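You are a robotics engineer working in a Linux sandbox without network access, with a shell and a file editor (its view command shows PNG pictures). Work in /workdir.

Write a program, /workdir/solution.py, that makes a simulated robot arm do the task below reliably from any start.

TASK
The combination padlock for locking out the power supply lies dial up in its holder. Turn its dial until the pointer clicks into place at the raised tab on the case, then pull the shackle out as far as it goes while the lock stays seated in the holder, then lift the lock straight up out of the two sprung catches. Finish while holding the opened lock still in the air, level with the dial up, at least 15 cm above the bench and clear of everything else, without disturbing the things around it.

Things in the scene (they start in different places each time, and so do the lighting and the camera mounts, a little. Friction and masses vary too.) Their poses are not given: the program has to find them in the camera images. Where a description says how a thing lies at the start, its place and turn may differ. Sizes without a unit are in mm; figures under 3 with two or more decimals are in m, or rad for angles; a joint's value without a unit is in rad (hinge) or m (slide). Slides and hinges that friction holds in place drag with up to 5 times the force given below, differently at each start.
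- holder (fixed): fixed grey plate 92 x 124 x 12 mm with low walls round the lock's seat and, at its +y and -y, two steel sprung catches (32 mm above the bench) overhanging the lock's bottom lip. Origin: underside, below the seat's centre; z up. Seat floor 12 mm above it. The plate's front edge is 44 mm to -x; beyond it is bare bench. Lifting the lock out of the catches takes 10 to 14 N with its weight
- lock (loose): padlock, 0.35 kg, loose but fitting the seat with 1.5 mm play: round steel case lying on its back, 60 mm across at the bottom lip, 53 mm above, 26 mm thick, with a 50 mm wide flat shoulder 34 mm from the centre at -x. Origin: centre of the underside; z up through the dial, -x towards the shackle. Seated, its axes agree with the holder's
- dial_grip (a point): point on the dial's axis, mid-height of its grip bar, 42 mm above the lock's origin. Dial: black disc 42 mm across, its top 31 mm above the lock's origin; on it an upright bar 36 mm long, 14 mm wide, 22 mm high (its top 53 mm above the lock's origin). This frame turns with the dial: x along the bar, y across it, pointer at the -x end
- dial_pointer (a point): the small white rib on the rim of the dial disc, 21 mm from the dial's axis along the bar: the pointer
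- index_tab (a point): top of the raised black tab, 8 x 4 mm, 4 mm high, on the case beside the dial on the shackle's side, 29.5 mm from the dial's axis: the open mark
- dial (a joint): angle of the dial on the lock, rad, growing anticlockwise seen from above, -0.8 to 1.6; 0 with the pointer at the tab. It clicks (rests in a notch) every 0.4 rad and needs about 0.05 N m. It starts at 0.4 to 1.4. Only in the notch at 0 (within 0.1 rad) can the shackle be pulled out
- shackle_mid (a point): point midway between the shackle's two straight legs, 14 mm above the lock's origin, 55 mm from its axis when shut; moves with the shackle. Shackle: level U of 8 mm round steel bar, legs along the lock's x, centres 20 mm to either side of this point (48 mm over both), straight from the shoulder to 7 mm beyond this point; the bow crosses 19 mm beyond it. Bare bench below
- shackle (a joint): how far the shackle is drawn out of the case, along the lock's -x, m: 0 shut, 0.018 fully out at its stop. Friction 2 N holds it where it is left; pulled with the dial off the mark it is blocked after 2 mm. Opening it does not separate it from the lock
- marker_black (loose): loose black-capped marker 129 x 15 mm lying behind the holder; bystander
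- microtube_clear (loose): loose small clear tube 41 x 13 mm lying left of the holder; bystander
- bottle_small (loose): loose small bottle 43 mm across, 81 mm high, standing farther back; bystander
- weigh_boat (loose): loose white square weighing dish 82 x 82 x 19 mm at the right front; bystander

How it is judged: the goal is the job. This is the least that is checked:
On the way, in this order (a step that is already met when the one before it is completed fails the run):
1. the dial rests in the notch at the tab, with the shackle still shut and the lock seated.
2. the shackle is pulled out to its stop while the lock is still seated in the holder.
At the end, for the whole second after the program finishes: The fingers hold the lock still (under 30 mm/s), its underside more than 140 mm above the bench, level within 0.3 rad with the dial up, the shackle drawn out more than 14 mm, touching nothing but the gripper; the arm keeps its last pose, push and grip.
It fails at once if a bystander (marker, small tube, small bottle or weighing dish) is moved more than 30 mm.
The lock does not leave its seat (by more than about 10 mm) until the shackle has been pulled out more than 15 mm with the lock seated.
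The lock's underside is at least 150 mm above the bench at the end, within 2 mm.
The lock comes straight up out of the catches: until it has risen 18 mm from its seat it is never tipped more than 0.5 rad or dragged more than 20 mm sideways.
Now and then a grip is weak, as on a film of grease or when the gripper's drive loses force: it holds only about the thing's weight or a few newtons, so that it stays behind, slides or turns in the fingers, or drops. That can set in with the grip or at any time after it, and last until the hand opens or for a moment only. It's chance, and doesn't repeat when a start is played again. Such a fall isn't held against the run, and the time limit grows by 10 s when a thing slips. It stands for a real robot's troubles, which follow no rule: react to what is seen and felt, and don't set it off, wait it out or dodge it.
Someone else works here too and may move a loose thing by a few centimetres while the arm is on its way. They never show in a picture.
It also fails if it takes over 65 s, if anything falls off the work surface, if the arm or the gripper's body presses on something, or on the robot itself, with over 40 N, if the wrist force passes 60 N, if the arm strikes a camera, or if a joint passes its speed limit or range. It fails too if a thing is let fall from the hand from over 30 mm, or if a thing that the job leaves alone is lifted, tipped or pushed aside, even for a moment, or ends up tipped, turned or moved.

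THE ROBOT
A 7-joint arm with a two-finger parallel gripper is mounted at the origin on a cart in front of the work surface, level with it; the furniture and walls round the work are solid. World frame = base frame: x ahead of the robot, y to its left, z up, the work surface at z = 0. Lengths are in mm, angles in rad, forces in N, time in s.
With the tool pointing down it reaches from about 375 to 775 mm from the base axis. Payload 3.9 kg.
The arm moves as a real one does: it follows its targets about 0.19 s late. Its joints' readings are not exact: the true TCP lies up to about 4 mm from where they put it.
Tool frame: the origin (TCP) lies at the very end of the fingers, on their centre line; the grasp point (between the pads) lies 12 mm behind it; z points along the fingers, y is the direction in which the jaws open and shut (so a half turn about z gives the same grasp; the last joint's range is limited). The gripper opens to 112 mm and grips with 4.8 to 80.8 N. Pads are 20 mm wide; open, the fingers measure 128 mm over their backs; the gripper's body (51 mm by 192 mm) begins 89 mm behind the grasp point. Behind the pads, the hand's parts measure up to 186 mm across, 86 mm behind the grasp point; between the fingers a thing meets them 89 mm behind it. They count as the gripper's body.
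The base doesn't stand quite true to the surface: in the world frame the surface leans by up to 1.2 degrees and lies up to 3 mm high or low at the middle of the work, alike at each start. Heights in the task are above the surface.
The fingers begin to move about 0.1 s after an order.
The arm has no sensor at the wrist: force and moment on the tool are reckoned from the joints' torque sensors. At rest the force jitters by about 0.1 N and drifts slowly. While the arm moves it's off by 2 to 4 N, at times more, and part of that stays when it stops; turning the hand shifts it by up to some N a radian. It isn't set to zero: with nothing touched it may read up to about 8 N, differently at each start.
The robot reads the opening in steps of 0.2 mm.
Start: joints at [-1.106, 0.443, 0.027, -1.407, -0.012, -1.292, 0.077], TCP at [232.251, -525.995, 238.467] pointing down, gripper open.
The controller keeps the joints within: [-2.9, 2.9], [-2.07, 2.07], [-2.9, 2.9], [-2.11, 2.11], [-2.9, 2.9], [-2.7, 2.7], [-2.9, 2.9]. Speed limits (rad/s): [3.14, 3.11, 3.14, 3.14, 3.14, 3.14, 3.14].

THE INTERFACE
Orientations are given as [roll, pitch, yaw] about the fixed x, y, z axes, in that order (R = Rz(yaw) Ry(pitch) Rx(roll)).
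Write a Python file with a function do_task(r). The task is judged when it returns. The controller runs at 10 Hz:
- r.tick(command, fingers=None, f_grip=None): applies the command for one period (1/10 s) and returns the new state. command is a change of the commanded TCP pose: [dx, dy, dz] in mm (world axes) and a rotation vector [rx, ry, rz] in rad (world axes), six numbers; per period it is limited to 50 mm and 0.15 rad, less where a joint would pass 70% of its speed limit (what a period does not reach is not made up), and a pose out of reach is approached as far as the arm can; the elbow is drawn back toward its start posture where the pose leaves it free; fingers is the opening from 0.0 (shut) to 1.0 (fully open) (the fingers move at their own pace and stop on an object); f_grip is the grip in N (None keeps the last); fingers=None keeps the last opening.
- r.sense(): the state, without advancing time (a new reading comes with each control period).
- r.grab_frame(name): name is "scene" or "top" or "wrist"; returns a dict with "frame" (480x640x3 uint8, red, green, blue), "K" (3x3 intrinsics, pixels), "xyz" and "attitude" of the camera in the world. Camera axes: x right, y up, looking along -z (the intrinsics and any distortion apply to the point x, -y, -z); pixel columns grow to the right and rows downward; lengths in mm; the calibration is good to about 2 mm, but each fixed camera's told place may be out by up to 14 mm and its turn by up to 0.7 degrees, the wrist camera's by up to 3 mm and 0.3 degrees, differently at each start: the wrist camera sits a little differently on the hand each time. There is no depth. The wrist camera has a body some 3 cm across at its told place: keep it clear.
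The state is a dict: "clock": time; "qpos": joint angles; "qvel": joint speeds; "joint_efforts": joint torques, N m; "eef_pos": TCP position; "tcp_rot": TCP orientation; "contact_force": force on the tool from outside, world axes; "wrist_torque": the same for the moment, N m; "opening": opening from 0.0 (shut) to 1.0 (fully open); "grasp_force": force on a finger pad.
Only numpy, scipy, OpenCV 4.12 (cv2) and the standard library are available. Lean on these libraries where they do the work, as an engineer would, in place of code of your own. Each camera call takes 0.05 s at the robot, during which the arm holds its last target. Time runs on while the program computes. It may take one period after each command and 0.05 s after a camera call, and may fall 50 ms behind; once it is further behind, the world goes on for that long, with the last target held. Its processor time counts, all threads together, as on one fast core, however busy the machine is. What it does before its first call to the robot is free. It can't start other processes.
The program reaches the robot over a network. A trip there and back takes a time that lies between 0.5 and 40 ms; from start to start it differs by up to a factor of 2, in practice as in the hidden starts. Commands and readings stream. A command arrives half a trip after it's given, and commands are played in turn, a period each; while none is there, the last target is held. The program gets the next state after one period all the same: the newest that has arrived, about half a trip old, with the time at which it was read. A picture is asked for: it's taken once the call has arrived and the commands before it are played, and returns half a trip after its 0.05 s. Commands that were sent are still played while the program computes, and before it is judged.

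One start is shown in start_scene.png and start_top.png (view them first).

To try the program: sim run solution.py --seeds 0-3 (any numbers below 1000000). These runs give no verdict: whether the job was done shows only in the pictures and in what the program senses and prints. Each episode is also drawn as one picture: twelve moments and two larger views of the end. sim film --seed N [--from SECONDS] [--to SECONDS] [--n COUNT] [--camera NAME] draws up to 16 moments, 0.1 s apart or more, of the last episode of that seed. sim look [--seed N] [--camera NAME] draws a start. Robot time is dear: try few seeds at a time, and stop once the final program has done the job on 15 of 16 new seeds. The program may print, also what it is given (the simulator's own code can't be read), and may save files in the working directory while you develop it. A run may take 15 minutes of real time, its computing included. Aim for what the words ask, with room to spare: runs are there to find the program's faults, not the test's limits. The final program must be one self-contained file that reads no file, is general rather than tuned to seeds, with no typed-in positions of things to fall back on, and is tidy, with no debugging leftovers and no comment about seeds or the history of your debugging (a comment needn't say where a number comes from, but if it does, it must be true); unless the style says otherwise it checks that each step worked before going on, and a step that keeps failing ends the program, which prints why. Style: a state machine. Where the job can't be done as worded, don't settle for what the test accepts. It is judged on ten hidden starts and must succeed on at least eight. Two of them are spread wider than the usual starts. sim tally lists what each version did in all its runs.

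View /workdir/start_scene.png

View /workdir/start_top.png

```bash
cd /workdir; ls -la; sim --help; sim run --help; sim look --help; sim film --help; nproc; python3 -V
```

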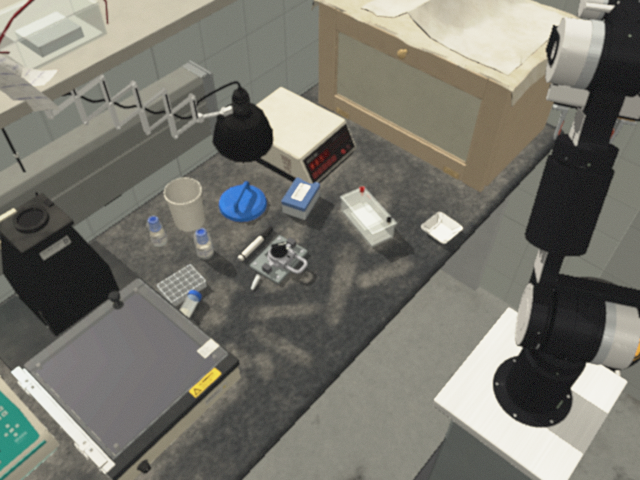

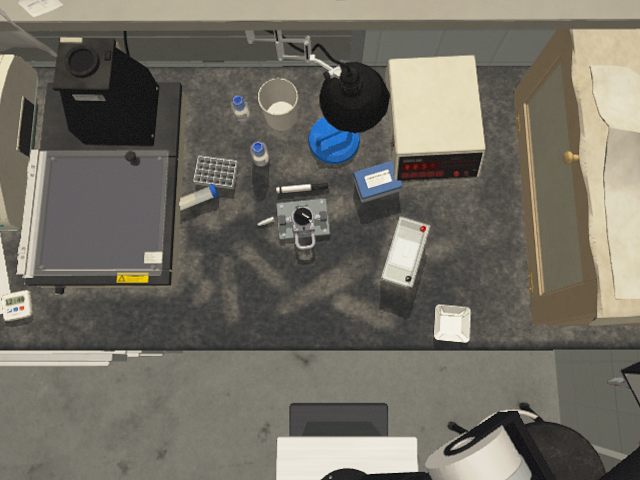

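```text
total 944
drwxr-xr-x  3 agent agent   4096 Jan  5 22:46 .
drwxr-xr-x 23 root  root    4096 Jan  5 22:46 ..
drwxr-xr-x  2 agent agent   4096 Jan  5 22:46 pics
-rw-r--r--  1 agent agent 495949 Jan  1  1970 start_scene.png
-rw-r--r--  1 agent agent 452211 Jan  1  1970 start_top.png
usage: sim [-h] {run,look,film,tally} ...

positional arguments:
  {run,look,film,tally}

options:
  -h, --help            show this help message and exit
usage: sim run [-h] [--seeds SEEDS] [--film] program

positional arguments:
  program

options:
  -h, --help     show this help message and exit
  --seeds SEEDS
  --film
usage: sim look [-h] [--seed SEED] [--camera CAMERA]

options:
  -h, --help       show this help message and exit
  --seed SEED
  --camera CAMERA
usage: sim film [-h] [--seed SEED] [--from START] [--to STOP] [--n N]
                [--camera CAMERA]

options:
  -h, --help       show this help message and exit
  --seed SEED
  --from START
  --to STOP
  --n N
  --camera CAMERA
4
Python 3.13.15
```

```bash
cd /workdir; for s in 1 2 3 4; do sim look --seed $s --camera top; done; sim look --seed 1 --camera wrist; ls pics; python3 -c "import cv2,scipy,matplotlib;print(1)"
```

```text
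picture: /workdir/pics/look_1.png
picture: /workdir/pics/look_2.png
picture: /workdir/pics/look_3.png
picture: /workdir/pics/look_4.png
picture: /workdir/pics/look_5.png
look_1.png
look_2.png
look_3.png
look_4.png
look_5.png
Traceback (most recent call last):
  File "<string>", line 1, in <module>
    import cv2,scipy,matplotlib;print(1)
    ^^^^^^^^^^^^^^^^^^^^^^^^^^^
ModuleNotFoundError: No module named 'matplotlib'
```

```bash
cd /workdir; python3 -c "
import cv2,numpy as np
a=[cv2.imread(f'pics/look_{i}.png') for i in range(1,6)];print([x.shape for x in a])
cv2.imwrite('m.png',np.vstack([np.hstack(a[:2]),np.hstack(a[2:4])]))"
```

View /workdir/m.png

View /workdir/pics/look_5.png

```text
[(480, 640, 3), (480, 640, 3), (480, 640, 3), (480, 640, 3), (480, 640, 3)]
```

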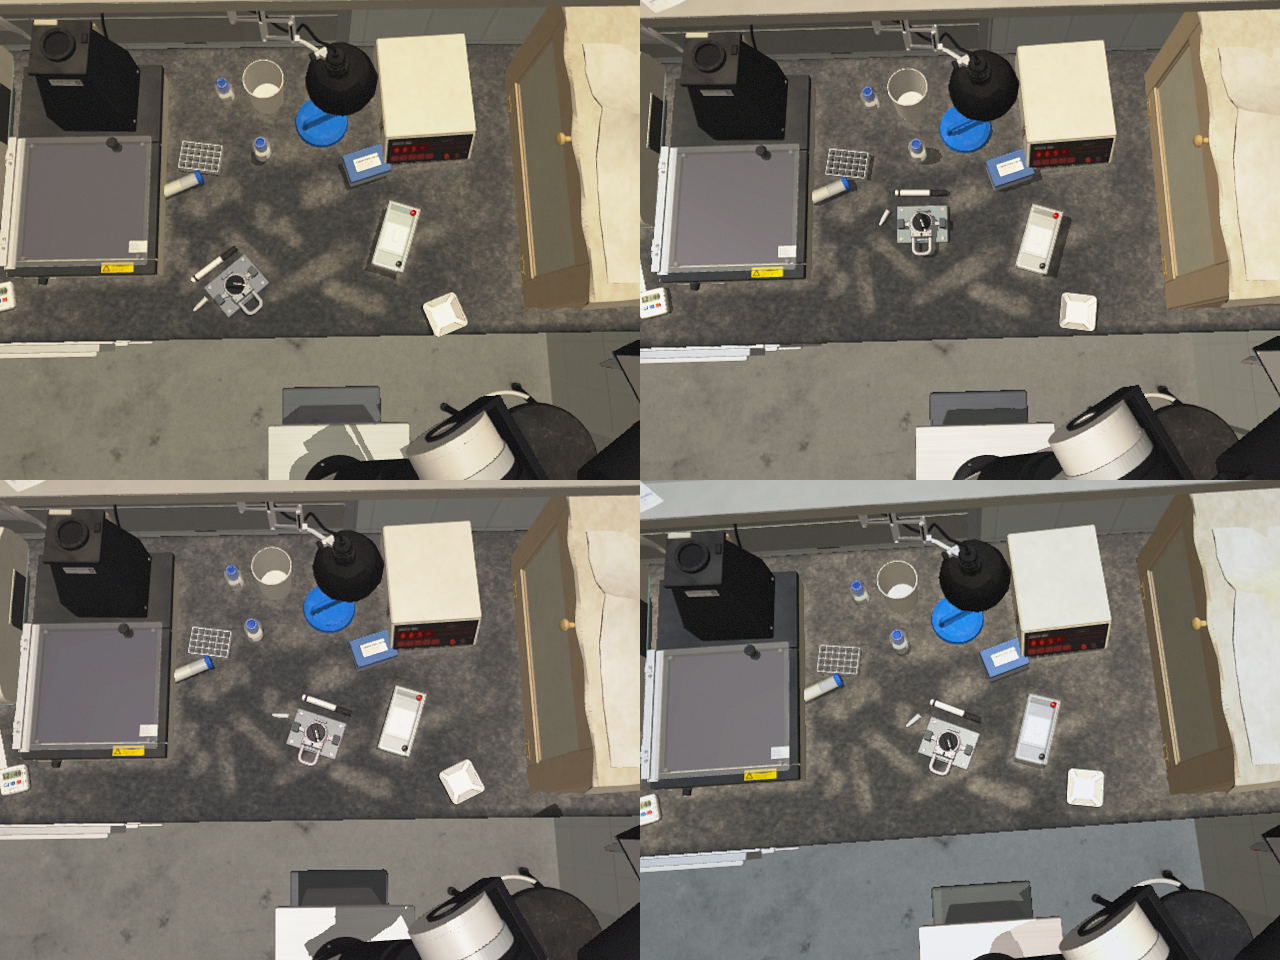

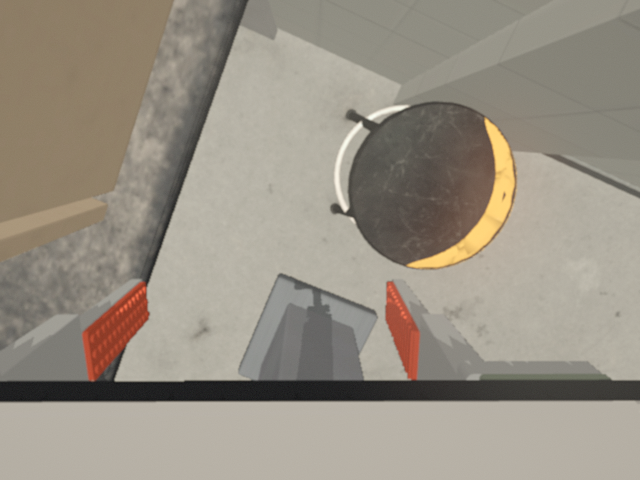

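```bash
cd /workdir; mkdir -p d; cat > p0.py <<'E'
import numpy as np, pickle, time
def do_task(r):
    np.set_printoptions(precision=3,suppress=True)
    s=r.sense(); print(s)
    o={'s':s}
    for n in ('top','scene','wrist'):
        f=r.grab_frame(n); o[n]=f
        print(n,{k:v for k,v in f.items() if k!='frame'})
    pickle.dump(o,open('d/p0_%d.pkl'%(time.time()*1000),'wb'))
E
sim run p0.py --seeds 1-2; ls d
```

```text
seed 1: ran (1.53 s)
  peaks (forces smoothed over 0.04 s; joint_speed as a share of its limit): {'wrist_N': 0.03, 'joint_speed': 0.0}
  printed:
    {'clock': 0.0, 'qpos': array([-1.106,  0.444,  0.027, -1.408, -0.012, -1.292,  0.077]), 'qvel': array([-0.003, -0.   ,  0.004,  0.003,  0.002,  0.002,  0.001]), 'joint_efforts': array([  0.571, -41.259,  -1.043,  12.72 ,  -0.492,  -0.313,  -0.036]), 'eef_pos': array([ 232.172, -525.637,  237.822]), 'tcp_rot': array([-3.142,  0.001, -1.155]), 'contact_force': array([-0.339, -2.887, -0.655]), 'wrist_torque': array([-0.017,  0.007, -0.053]), 'grasp_force': 0.0, 'opening': 1.0000089206066012}
    top {'K': array([[572.71 ,   0.   , 322.782],
           [  0.   , 572.71 , 235.186],
           [  0.   ,   0.   ,   1.   ]]), 'xyz': array([ 328.253,   27.144, 1343.264]), 'attitude': array([ 0.18 ,  0.016, -1.59 ])}
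    scene {'K': array([[619.912,   0.   , 319.923],
           [  0.   , 619.912, 246.05 ],
           [  0.   ,   0.   ,   1.   ]]), 'xyz': array([ -32.132,  736.914, 1225.205]), 'attitude': array([ 0.677,  0.018, -2.402])}
    wrist {'K': array([[428.211,   0.   , 313.601],
           [  0.   , 428.211, 239.464],
           [  0.   ,   0.   ,   1.   ]]), 'xyz': array([ 244.789, -604.571,  428.248]), 'attitude': array([-0.25 , -0.001, -2.726])}
seed 2: ran (1.51 s)
  peaks (forces smoothed over 0.04 s; joint_speed as a share of its limit): {'wrist_N': 0.03, 'joint_speed': 0.0}
  printed:
    {'clock': 0.0, 'qpos': array([-1.106,  0.444,  0.028, -1.408, -0.012, -1.292,  0.077]), 'qvel': array([ 0.002,  0.001,  0.002, -0.002,  0.002,  0.001,  0.   ]), 'joint_efforts': array([ -0.266, -41.832,  -1.708,  13.964,  -1.018,   0.006,  -0.014]), 'eef_pos': array([ 232.196, -525.646,  237.83 ]), 'tcp_rot': array([-3.142,  0.001, -1.155]), 'contact_force': array([-0.156,  0.095, -2.437]), 'wrist_torque': array([ 0.053, -0.18 , -0.013]), 'grasp_force': 0.0, 'opening': 1.0000089206066012}
    top {'K': array([[572.71 ,   0.   , 322.782],
           [  0.   , 572.71 , 235.186],
           [  0.   ,   0.   ,   1.   ]]), 'xyz': array([ 321.49 ,   15.26 , 1380.898]), 'attitude': array([ 0.203,  0.025, -1.601])}
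    scene {'K': array([[619.912,   0.   , 319.923],
           [  0.   , 619.912, 246.05 ],
           [  0.   ,   0.   ,   1.   ]]), 'xyz': array([ -58.999,  722.259, 1230.617]), 'attitude': array([ 0.671,  0.014, -2.412])}
    wrist {'K': array([[428.211,   0.   , 313.601],
           [  0.   , 428.211, 239.464],
           [  0.   ,   0.   ,   1.   ]]), 'xyz': array([ 244.793, -604.57 ,  428.246]), 'attitude': array([-0.25 , -0.001, -2.726])}
2 run
p0_1799216328116.pkl
p0_1799216328159.pkl
```

```bash
cd /workdir; cat > u.py <<'E'
import numpy as np, cv2, pickle, glob
from scipy.spatial.transform import Rotation as Ro
np.set_printoptions(precision=3,suppress=True,linewidth=160)
def camR(f): return Ro.from_euler('xyz',f['attitude']).as_matrix()@np.diag([1,-1,-1])
def ray(f,u,v): return camR(f)@np.linalg.solve(f['K'],[u,v,1])
def back(f,u,v,z):
    d=ray(f,u,v); return f['xyz']+d*(z-f['xyz'][2])/d[2]
def tri(obs):
    A=0;b=0
    for f,u,v in obs:
        d=ray(f,u,v);d/=np.linalg.norm(d);M=np.eye(3)-np.outer(d,d);A=A+M;b=b+M@f['xyz']
    return np.linalg.solve(A,b)
E
python3 -c "
from u import *
o=[pickle.load(open(p,'rb')) for p in sorted(glob.glob('d/p0*'))]
o.sort(key=lambda a:a['top']['xyz'][2])
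print(back(o[0]['top'],235,285,45),back(o[1]['top'],281,223,45))
for p in [(160,335),(420,330),(160,150),(420,150),(395,240),(262,150)]: print(p,back(o[0]['top'],*p,0))
c=lambda f,u,v:cv2.resize(f['frame'][v-48:v+48,u-64:u+64,::-1],None,fx=5,fy=5,interpolation=cv2.INTER_CUBIC)
cv2.imwrite('m.png',np.vstack([np.hstack([c(o[0]['top'],235,285),c(o[1]['top'],281,223)]),np.hstack([o[0]['top']['frame'][...,::-1],o[0]['scene']['frame'][...,::-1]])]))"
```

View /workdir/m.png

```text
[454.703 245.402  45.   ] [630.519 139.532  45.   ]
(160, 335) [346.426 426.467   0.   ]
(420, 330) [ 346.444 -176.023    0.   ]
(160, 150) [795.646 441.069   0.   ]
(420, 150) [ 780.192 -197.337    0.   ]
(395, 240) [ 558.4   -127.148    0.   ]
(262, 150) [789.555 189.452   0.   ]
```

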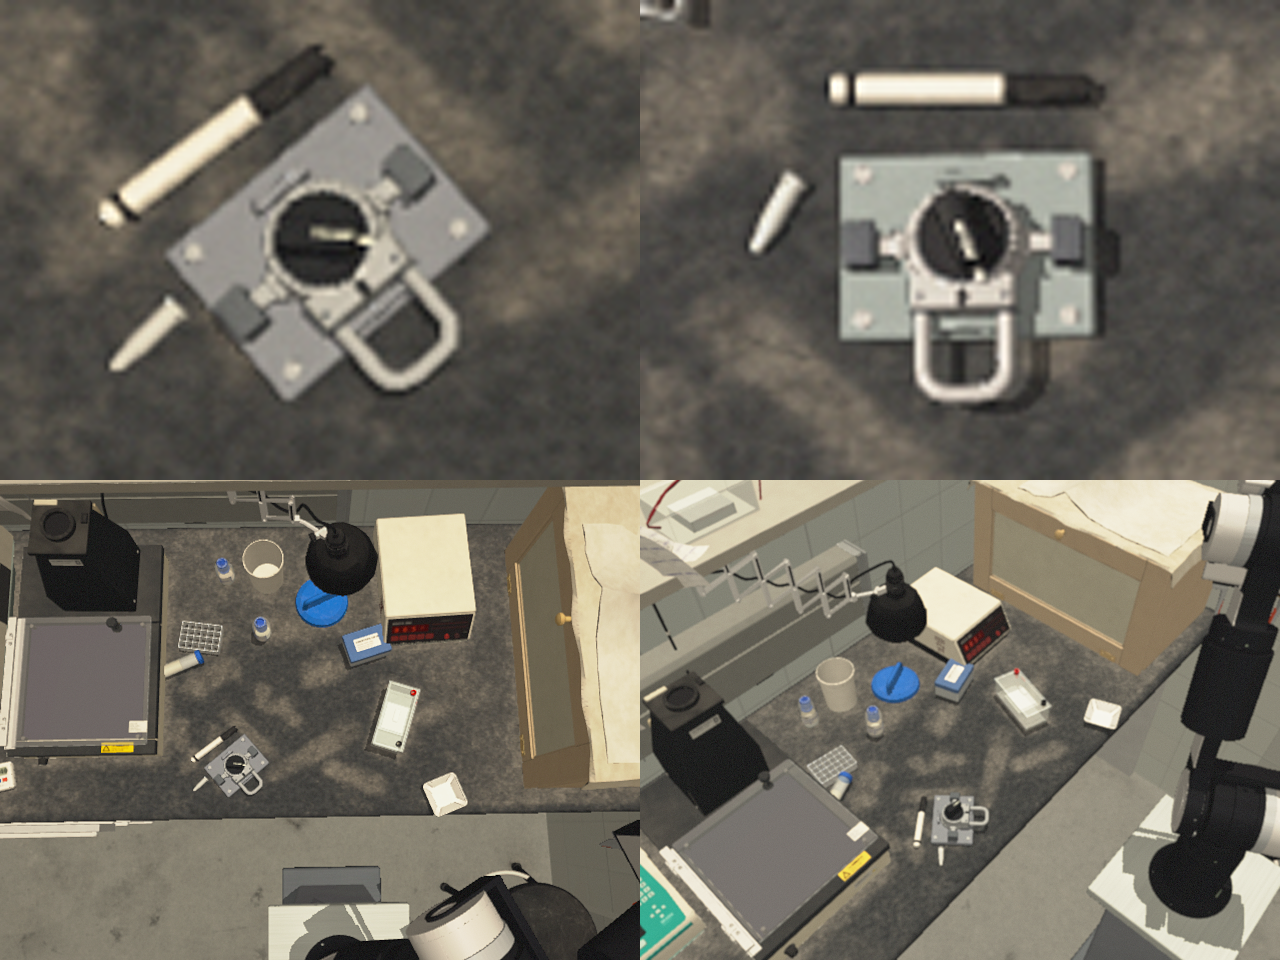

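```bash
cd /workdir; cat > base.py <<'E'
import numpy as np, cv2, pickle, time
from scipy.spatial.transform import Rotation as Ro
np.set_printoptions(precision=3,suppress=True,linewidth=160)
def camR(f): return Ro.from_euler('xyz',f['attitude']).as_matrix()@np.diag([1,-1,-1])
def ortho(f,x0,y0,nx,ny,z,step):
    M=np.array([[step,0,x0],[0,step,y0],[0,0,z]],float); M[:,2]-=f['xyz']
    H=f['K']@camR(f).T@M
    g=cv2.cvtColor(f['frame'],cv2.COLOR_RGB2GRAY).astype(np.float32)
    return cv2.warpPerspective(g,H,(nx,ny),flags=cv2.INTER_LINEAR|cv2.WARP_INVERSE_MAP)
def sketch(yaw,step=2.5,half=90):
    n=int(2*half/step)+1; k=4
    im=np.full((n*k,n*k),70,np.uint8)
    R=np.array([[np.cos(yaw),-np.sin(yaw)],[np.sin(yaw),np.cos(yaw)]])
    px=lambda p:np.round((np.array(p,float)@R.T)*k/step+(n*k-1)/2).astype(np.int32)
    box=lambda a,b,c,d,v:cv2.fillConvexPoly(im,px([(a,c),(b,c),(b,d),(a,d)]),v)
    box(-44,48,-62,62,140);box(-11,11,42,56,85);box(-11,11,-56,-42,85);box(-34,0,-25,25,190)
    c=tuple(int(v) for v in px((0,0)))
    cv2.circle(im,c,int(28*k/step),190,-1);cv2.circle(im,c,int(21*k/step),30,-1)
    cv2.polylines(im,[px([(-34,20),(-62,20),(-70.5,16.5),(-74,8),(-74,-8),(-70.5,-16.5),(-62,-20),(-34,-20)])],False,200,int(8*k/step))
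    return cv2.resize(im,(n,n),interpolation=cv2.INTER_AREA).astype(np.float32)
def coarse(f):
    st=2.5;x0,y0=250,-350
    im=ortho(f,x0,y0,260,350,32,st);res=[]
    for yaw in np.arange(-1.6,1.61,.1):
        _,m,_,l=cv2.minMaxLoc(cv2.matchTemplate(im,sketch(yaw),cv2.TM_CCOEFF_NORMED))
        res.append((m,x0+l[0]*st+90,y0+l[1]*st+90,yaw))
    return max(res)
def down(yaw): return Ro.from_euler('xyz',[np.pi,0,yaw])
class Arm:
    def __init__(s,r):
        s.r=r;s.s=r.sense();s.p=s.s['eef_pos'].copy();s.R=Ro.from_euler('xyz',s.s['tcp_rot'])
    def step(s,p,R,**k):
        s.s=s.r.tick(np.r_[p-s.p,(R*s.R.inv()).as_rotvec()],**k);s.p=np.array(p,float);s.R=R
    def move(s,p,R,v=250,w=.9,**k):
        p0,R0=s.p,s.R;rv=(R*R0.inv()).as_rotvec();p=np.array(p,float)
        n=int(max(np.linalg.norm(p-p0)/v,np.linalg.norm(rv)/w)*15)+2
        for i in range(1,n+1):
            t=i/n;t=t*t*(3-2*t);s.step(p0+(p-p0)*t,Ro.from_rotvec(rv*t)*R0,**k)
    def wait(s,n,**k):
        for i in range(n): s.step(s.p,s.R,**k)
E
python3 -c "
from u import *
from base import coarse
import time
o=[pickle.load(open(p,'rb')) for p in sorted(glob.glob('d/p0*'))]
o.sort(key=lambda a:a['top']['xyz'][2])
print('lamp',tri([(o[0]['top'],341,80),(o[0]['scene'],256,138)]),tri([(o[0]['top'],335,55),(o[0]['scene'],255,92)]))
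print('cab',tri([(o[0]['top'],592,285),(o[0]['scene'],515,90)]))
print('tank',tri([(o[0]['top'],413,213),(o[0]['scene'],376,192)]))
print('illum',tri([(o[0]['top'],147,262),(o[0]['scene'],235,362)]))
for a in o: t=time.time();print(coarse(a['top']),time.time()-t)
"
cat base.py > p1.py; cat >> p1.py <<'E'
def do_task(r):
    a=Arm(r);top=r.grab_frame('top');m,x,y,yaw=coarse(top);print(m,x,y,yaw,r.sense()['clock'])
    L=[]
    def snap():
        a.wait(6);f=r.grab_frame('wrist');f['s']=a.s;L.append(f);print(a.s['clock'],a.p,a.s['eef_pos']-a.p,a.s['tcp_rot'],a.s['qpos'],a.s['contact_force'],a.s['opening'])
    c=np.array([x,y,0]);ex=np.array([np.cos(yaw),np.sin(yaw),0]);Z=np.array([0,0,1.])
    a.move([330,-300,240],down(-.7),v=350)
    a.move(c-40*ex+150*Z,down(yaw),v=350);snap()
    a.move(c-40*ex+85*Z,down(yaw));snap()
    a.move(c+85*Z,down(yaw));snap()
    a.wait(10,fingers=0.4);snap()
    a.wait(10,fingers=0.0);snap()
    a.move(c+85*Z,down(yaw+.8),fingers=1);snap()
    a.move(c+85*Z,down(yaw+1.57));snap()
    pickle.dump((top,(x,y,yaw),L),open('d/p1_%d.pkl'%x,'wb'))
E

```

```text
lamp [872.599  -1.202 209.561] [842.943  11.727 370.243]
cab [ 425.102 -421.675  336.241]
tank [ 611.765 -158.733   76.249]
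illum [503.621 425.247 122.218]
(0.6381139159202576, 457.5, 245.0, np.float64(0.700000000000002)) 0.04976940155029297
(0.6202009916305542, 632.5, 140.0, np.float64(1.3322676295501878e-15)) 0.0454411506652832
```

```bash
cd /workdir; sed -i 's/\[330,-300,240\]/[290,-290,240]/' p1.py; sim run p1.py --seeds 2-3; python3 -c "
from u import *
for p in glob.glob('d/p1*'):
  t,c,L=pickle.load(open(p,'rb'))
  a=[f['frame'][...,::-1] for f in L]
  cv2.imwrite(p[:-4]+'.png',np.vstack([np.hstack([a[0],a[1],a[2]]),np.hstack([a[4],a[5],a[6]])]))
"; ls d
```

```text
seed 2: ran (15.46 s)
  peaks (forces smoothed over 0.04 s; joint_speed as a share of its limit): {'wrist_N': 1.26, 'joint_speed': 0.23}
  printed:
    0.6202009916305542 632.5 140.0 1.3322676295501878e-15 0.0583
    4.2583 [592.5 140.  150. ] [ 0.183 -0.743  0.874] [ 3.141 -0.002  0.   ] [ 0.106  0.54   0.288 -1.492 -0.164 -1.132  0.425] [ 0.015  0.665 -0.633] 1.0000089206066012
    5.4333 [592.5 140.   85. ] [-1.081 -0.653  0.309] [3.141 0.    0.   ] [ 0.174  0.619  0.186 -1.542 -0.129 -0.993  0.397] [-0.738  1.604 -1.497] 1.0000089206066012
    6.5 [632.5 140.   85. ] [ 0.724 -2.593  0.963] [ 3.14  -0.003 -0.002] [ 0.18   0.696  0.156 -1.396 -0.118 -1.056  0.36 ] [-0.678  0.204 -3.658] 1.0000089206066012
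    8.175 [632.5 140.   85. ] [ 0.036 -0.353  0.629] [ 3.142 -0.001 -0.   ] [ 0.211  0.704  0.11  -1.384 -0.082 -1.057  0.336] [-0.601  0.803 -2.468] 0.39958073148974127
    9.8417 [632.5 140.   85. ] [ 0.055 -0.336  0.632] [ 3.142 -0.001 -0.   ] [ 0.227  0.708  0.085 -1.378 -0.064 -1.057  0.323] [-0.42   0.518 -2.454] 0.004228367528991971
    12.0083 [632.5 140.   85. ] [-0.376 -3.28   0.013] [-3.141  0.001  0.797] [ 0.156  0.692  0.193 -1.407 -0.141 -1.057 -0.422] [-0.054  0.82  -1.48 ] 1.0000089206066012
    14.0833 [632.5 140.   85. ] [-0.835 -1.921  0.881] [-3.141 -0.     1.569] [ 0.128  0.685  0.24  -1.419 -0.173 -1.059 -1.168] [-1.26   1.335 -3.809] 1.0000089206066012
seed 3: ran (15.11 s)
  peaks (forces smoothed over 0.04 s; joint_speed as a share of its limit): {'wrist_N': 1.28, 'joint_speed': 0.23}
  printed:
    0.6650484800338745 547.5 50.0 -0.29999999999999893 0.0667
    3.8667 [509.287  61.821 150.   ] [ 0.528 -0.805  0.841] [ 3.141 -0.003 -0.3  ] [ 0.012  0.363  0.24  -1.775 -0.102 -1.013  0.591] [-1.693  0.508 -0.482] 1.0000089206066012
    5.0417 [509.287  61.821  85.   ] [-0.805 -0.657  0.523] [ 3.141 -0.001 -0.3  ] [ 0.095  0.461  0.135 -1.827 -0.08  -0.859  0.568] [-0.777  1.461 -0.198] 1.0000089206066012
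    6.1167 [547.5  50.   85. ] [ 0.299 -3.283  0.809] [ 3.142 -0.002 -0.305] [ 0.089  0.53   0.094 -1.707 -0.062 -0.907  0.514] [0.639 1.832 0.14 ] 1.0000089206066012
    7.7917 [547.5  50.   85. ] [ 0.052 -0.367  0.629] [ 3.141 -0.001 -0.3  ] [ 0.13   0.539  0.044 -1.694 -0.03  -0.908  0.486] [0.688 1.64  1.759] 0.39958073148974127
    9.4667 [547.5  50.   85. ] [ 0.068 -0.362  0.645] [ 3.142 -0.001 -0.3  ] [ 0.15   0.544  0.016 -1.687 -0.012 -0.909  0.471] [0.544 1.578 1.793] 0.004228367528991971
    11.65 [547.5  50.   85. ] [-0.884 -2.412  0.168] [3.142 0.001 0.498] [ 0.067  0.525  0.127 -1.716 -0.082 -0.907 -0.271] [-1.662  0.665 -1.108] 1.0000089206066012
    13.725 [547.5  50.   85. ] [-0.933 -1.54   0.89 ] [ 3.142 -0.     1.269] [ 0.032  0.516  0.177 -1.728 -0.11  -0.907 -1.015] [-0.556 -0.006 -0.507] 1.0000089206066012
seed 2 drawn, picture: /workdir/pics/film_4_2.png
seed 3 drawn, picture: /workdir/pics/film_4_3.png
2 run
p0_1799216328116.pkl
p0_1799216328159.pkl
p1_547.pkl
p1_547.png
p1_632.pkl
p1_632.png
```

View /workdir/d/p1_547.png

View /workdir/pics/film_4_2.png

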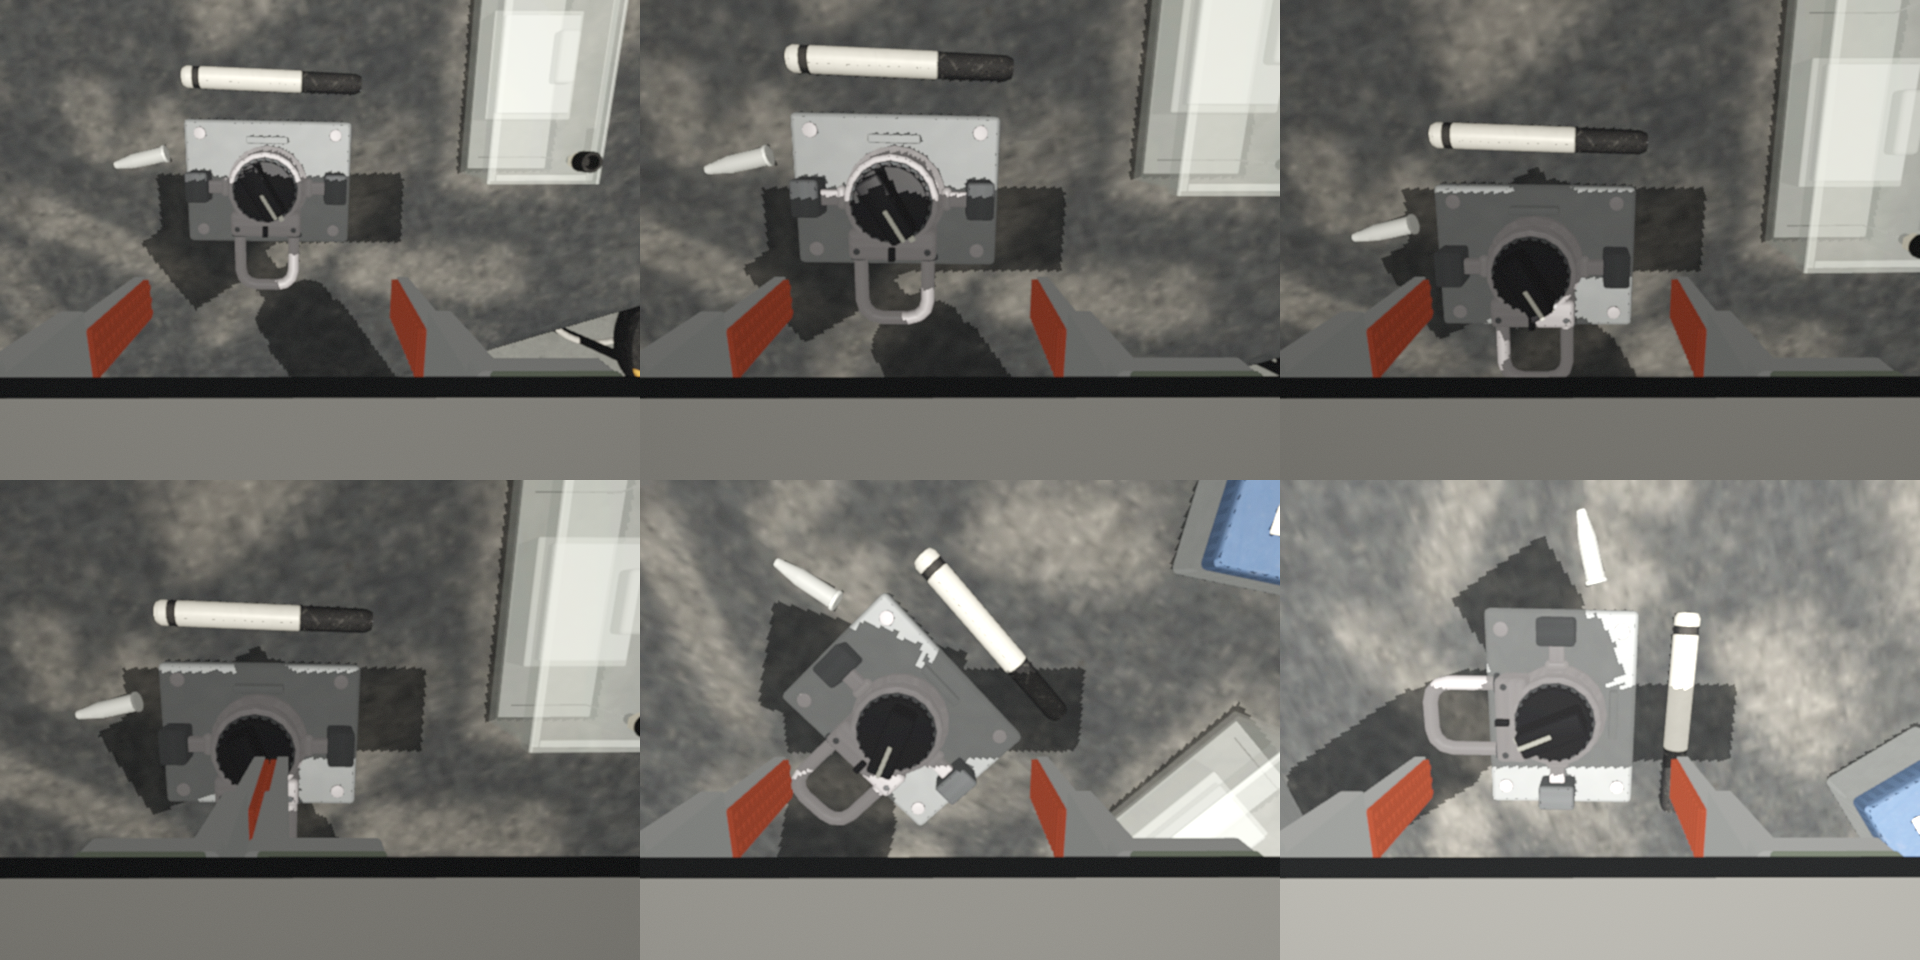

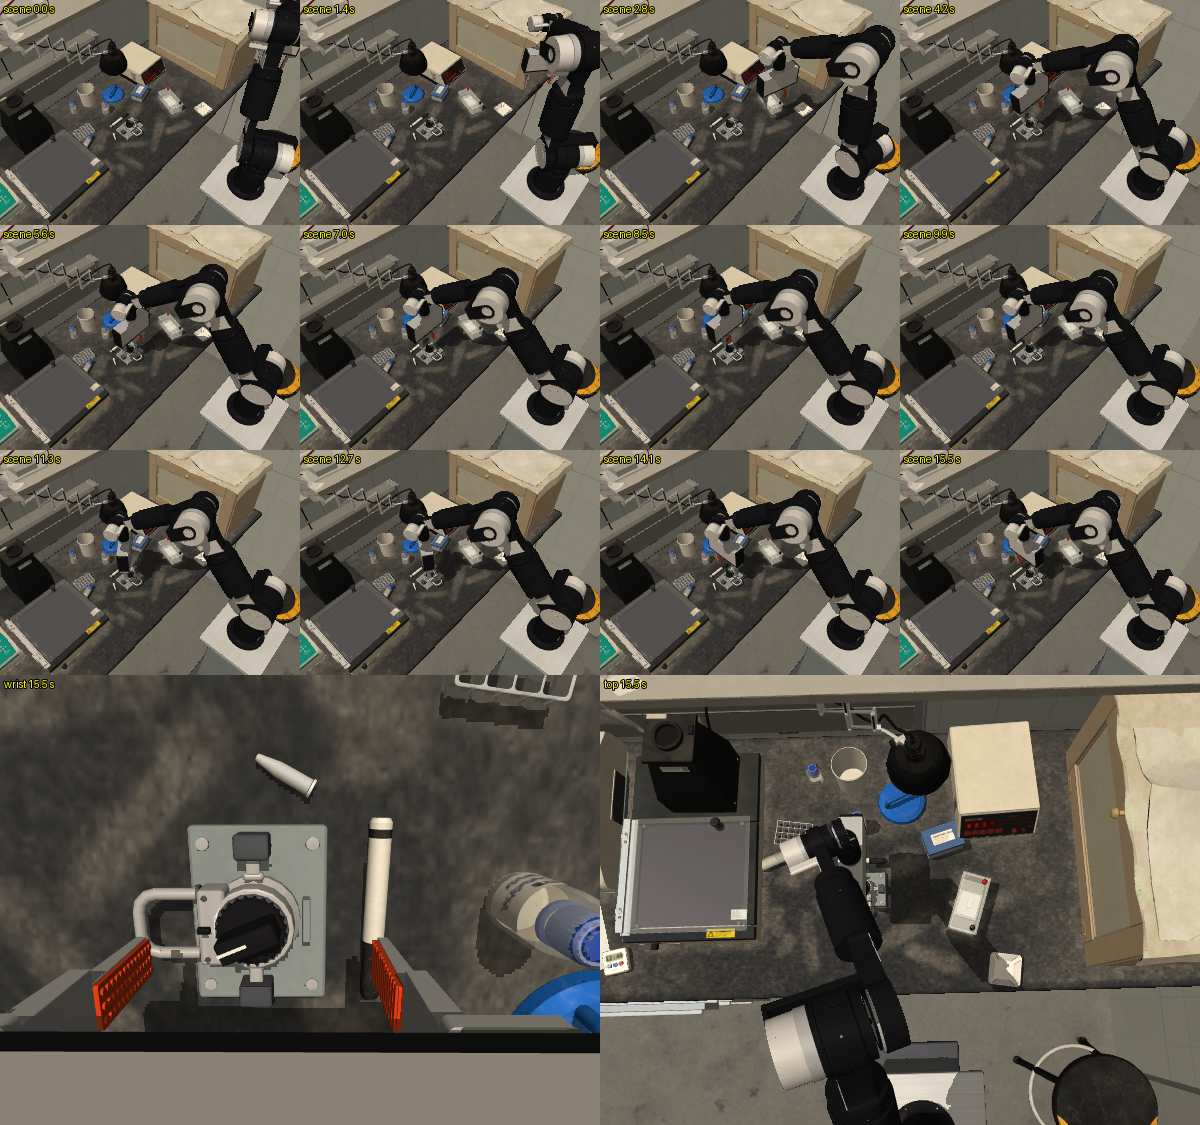

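```bash
cd /workdir; python3 -c "
from u import *
A=pickle.load(open('d/p1_547.pkl','rb'))[2];B=pickle.load(open('d/p1_632.pkl','rb'))[2]
c=lambda f,u,v:cv2.resize((255*(f['frame'][v-120:v+120,u-130:u+130,::-1]/255.)**.7).astype(np.uint8),None,fx=3.6,fy=3.6,interpolation=cv2.INTER_CUBIC)
cv2.imwrite('m.png',np.vstack([np.hstack([c(A[1],255,220),c(A[6],260,230)]),np.hstack([c(B[1],270,220),c(B[6],260,250)])]))
for f in A+B:
  R=Ro.from_euler('xyz',f['s']['tcp_rot']);print(R.inv().apply(f['xyz']-f['s']['eef_pos']),(R.inv()*Ro.from_matrix(camR(f))).as_euler('xyz'))
"
```

View /workdir/m.png

```text
[  77.034   20.297 -190.495] [-0.249  0.001  1.571]
[  76.884   20.397 -190.353] [-0.249  0.001  1.571]
[  77.025   20.269 -190.526] [-0.249  0.001  1.571]
[  77.037   20.319 -190.534] [-0.249  0.001  1.571]
[  77.035   20.325 -190.514] [-0.249  0.001  1.571]
[  76.994   20.103 -190.538] [-0.249  0.001  1.571]
[  77.095   20.099 -190.518] [-0.249  0.     1.571]
[  77.026   20.29  -190.483] [-0.249  0.001  1.571]
[  76.943   20.361 -190.385] [-0.249  0.001  1.571]
[  77.076   20.596 -190.505] [-0.249  0.001  1.571]
[  77.045   20.309 -190.532] [-0.249  0.001  1.571]
[  77.034   20.331 -190.526] [-0.249  0.001  1.571]
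[  77.057   20.094 -190.447] [-0.249  0.     1.571]
[  77.152   20.158 -190.493] [-0.249  0.     1.571]
```

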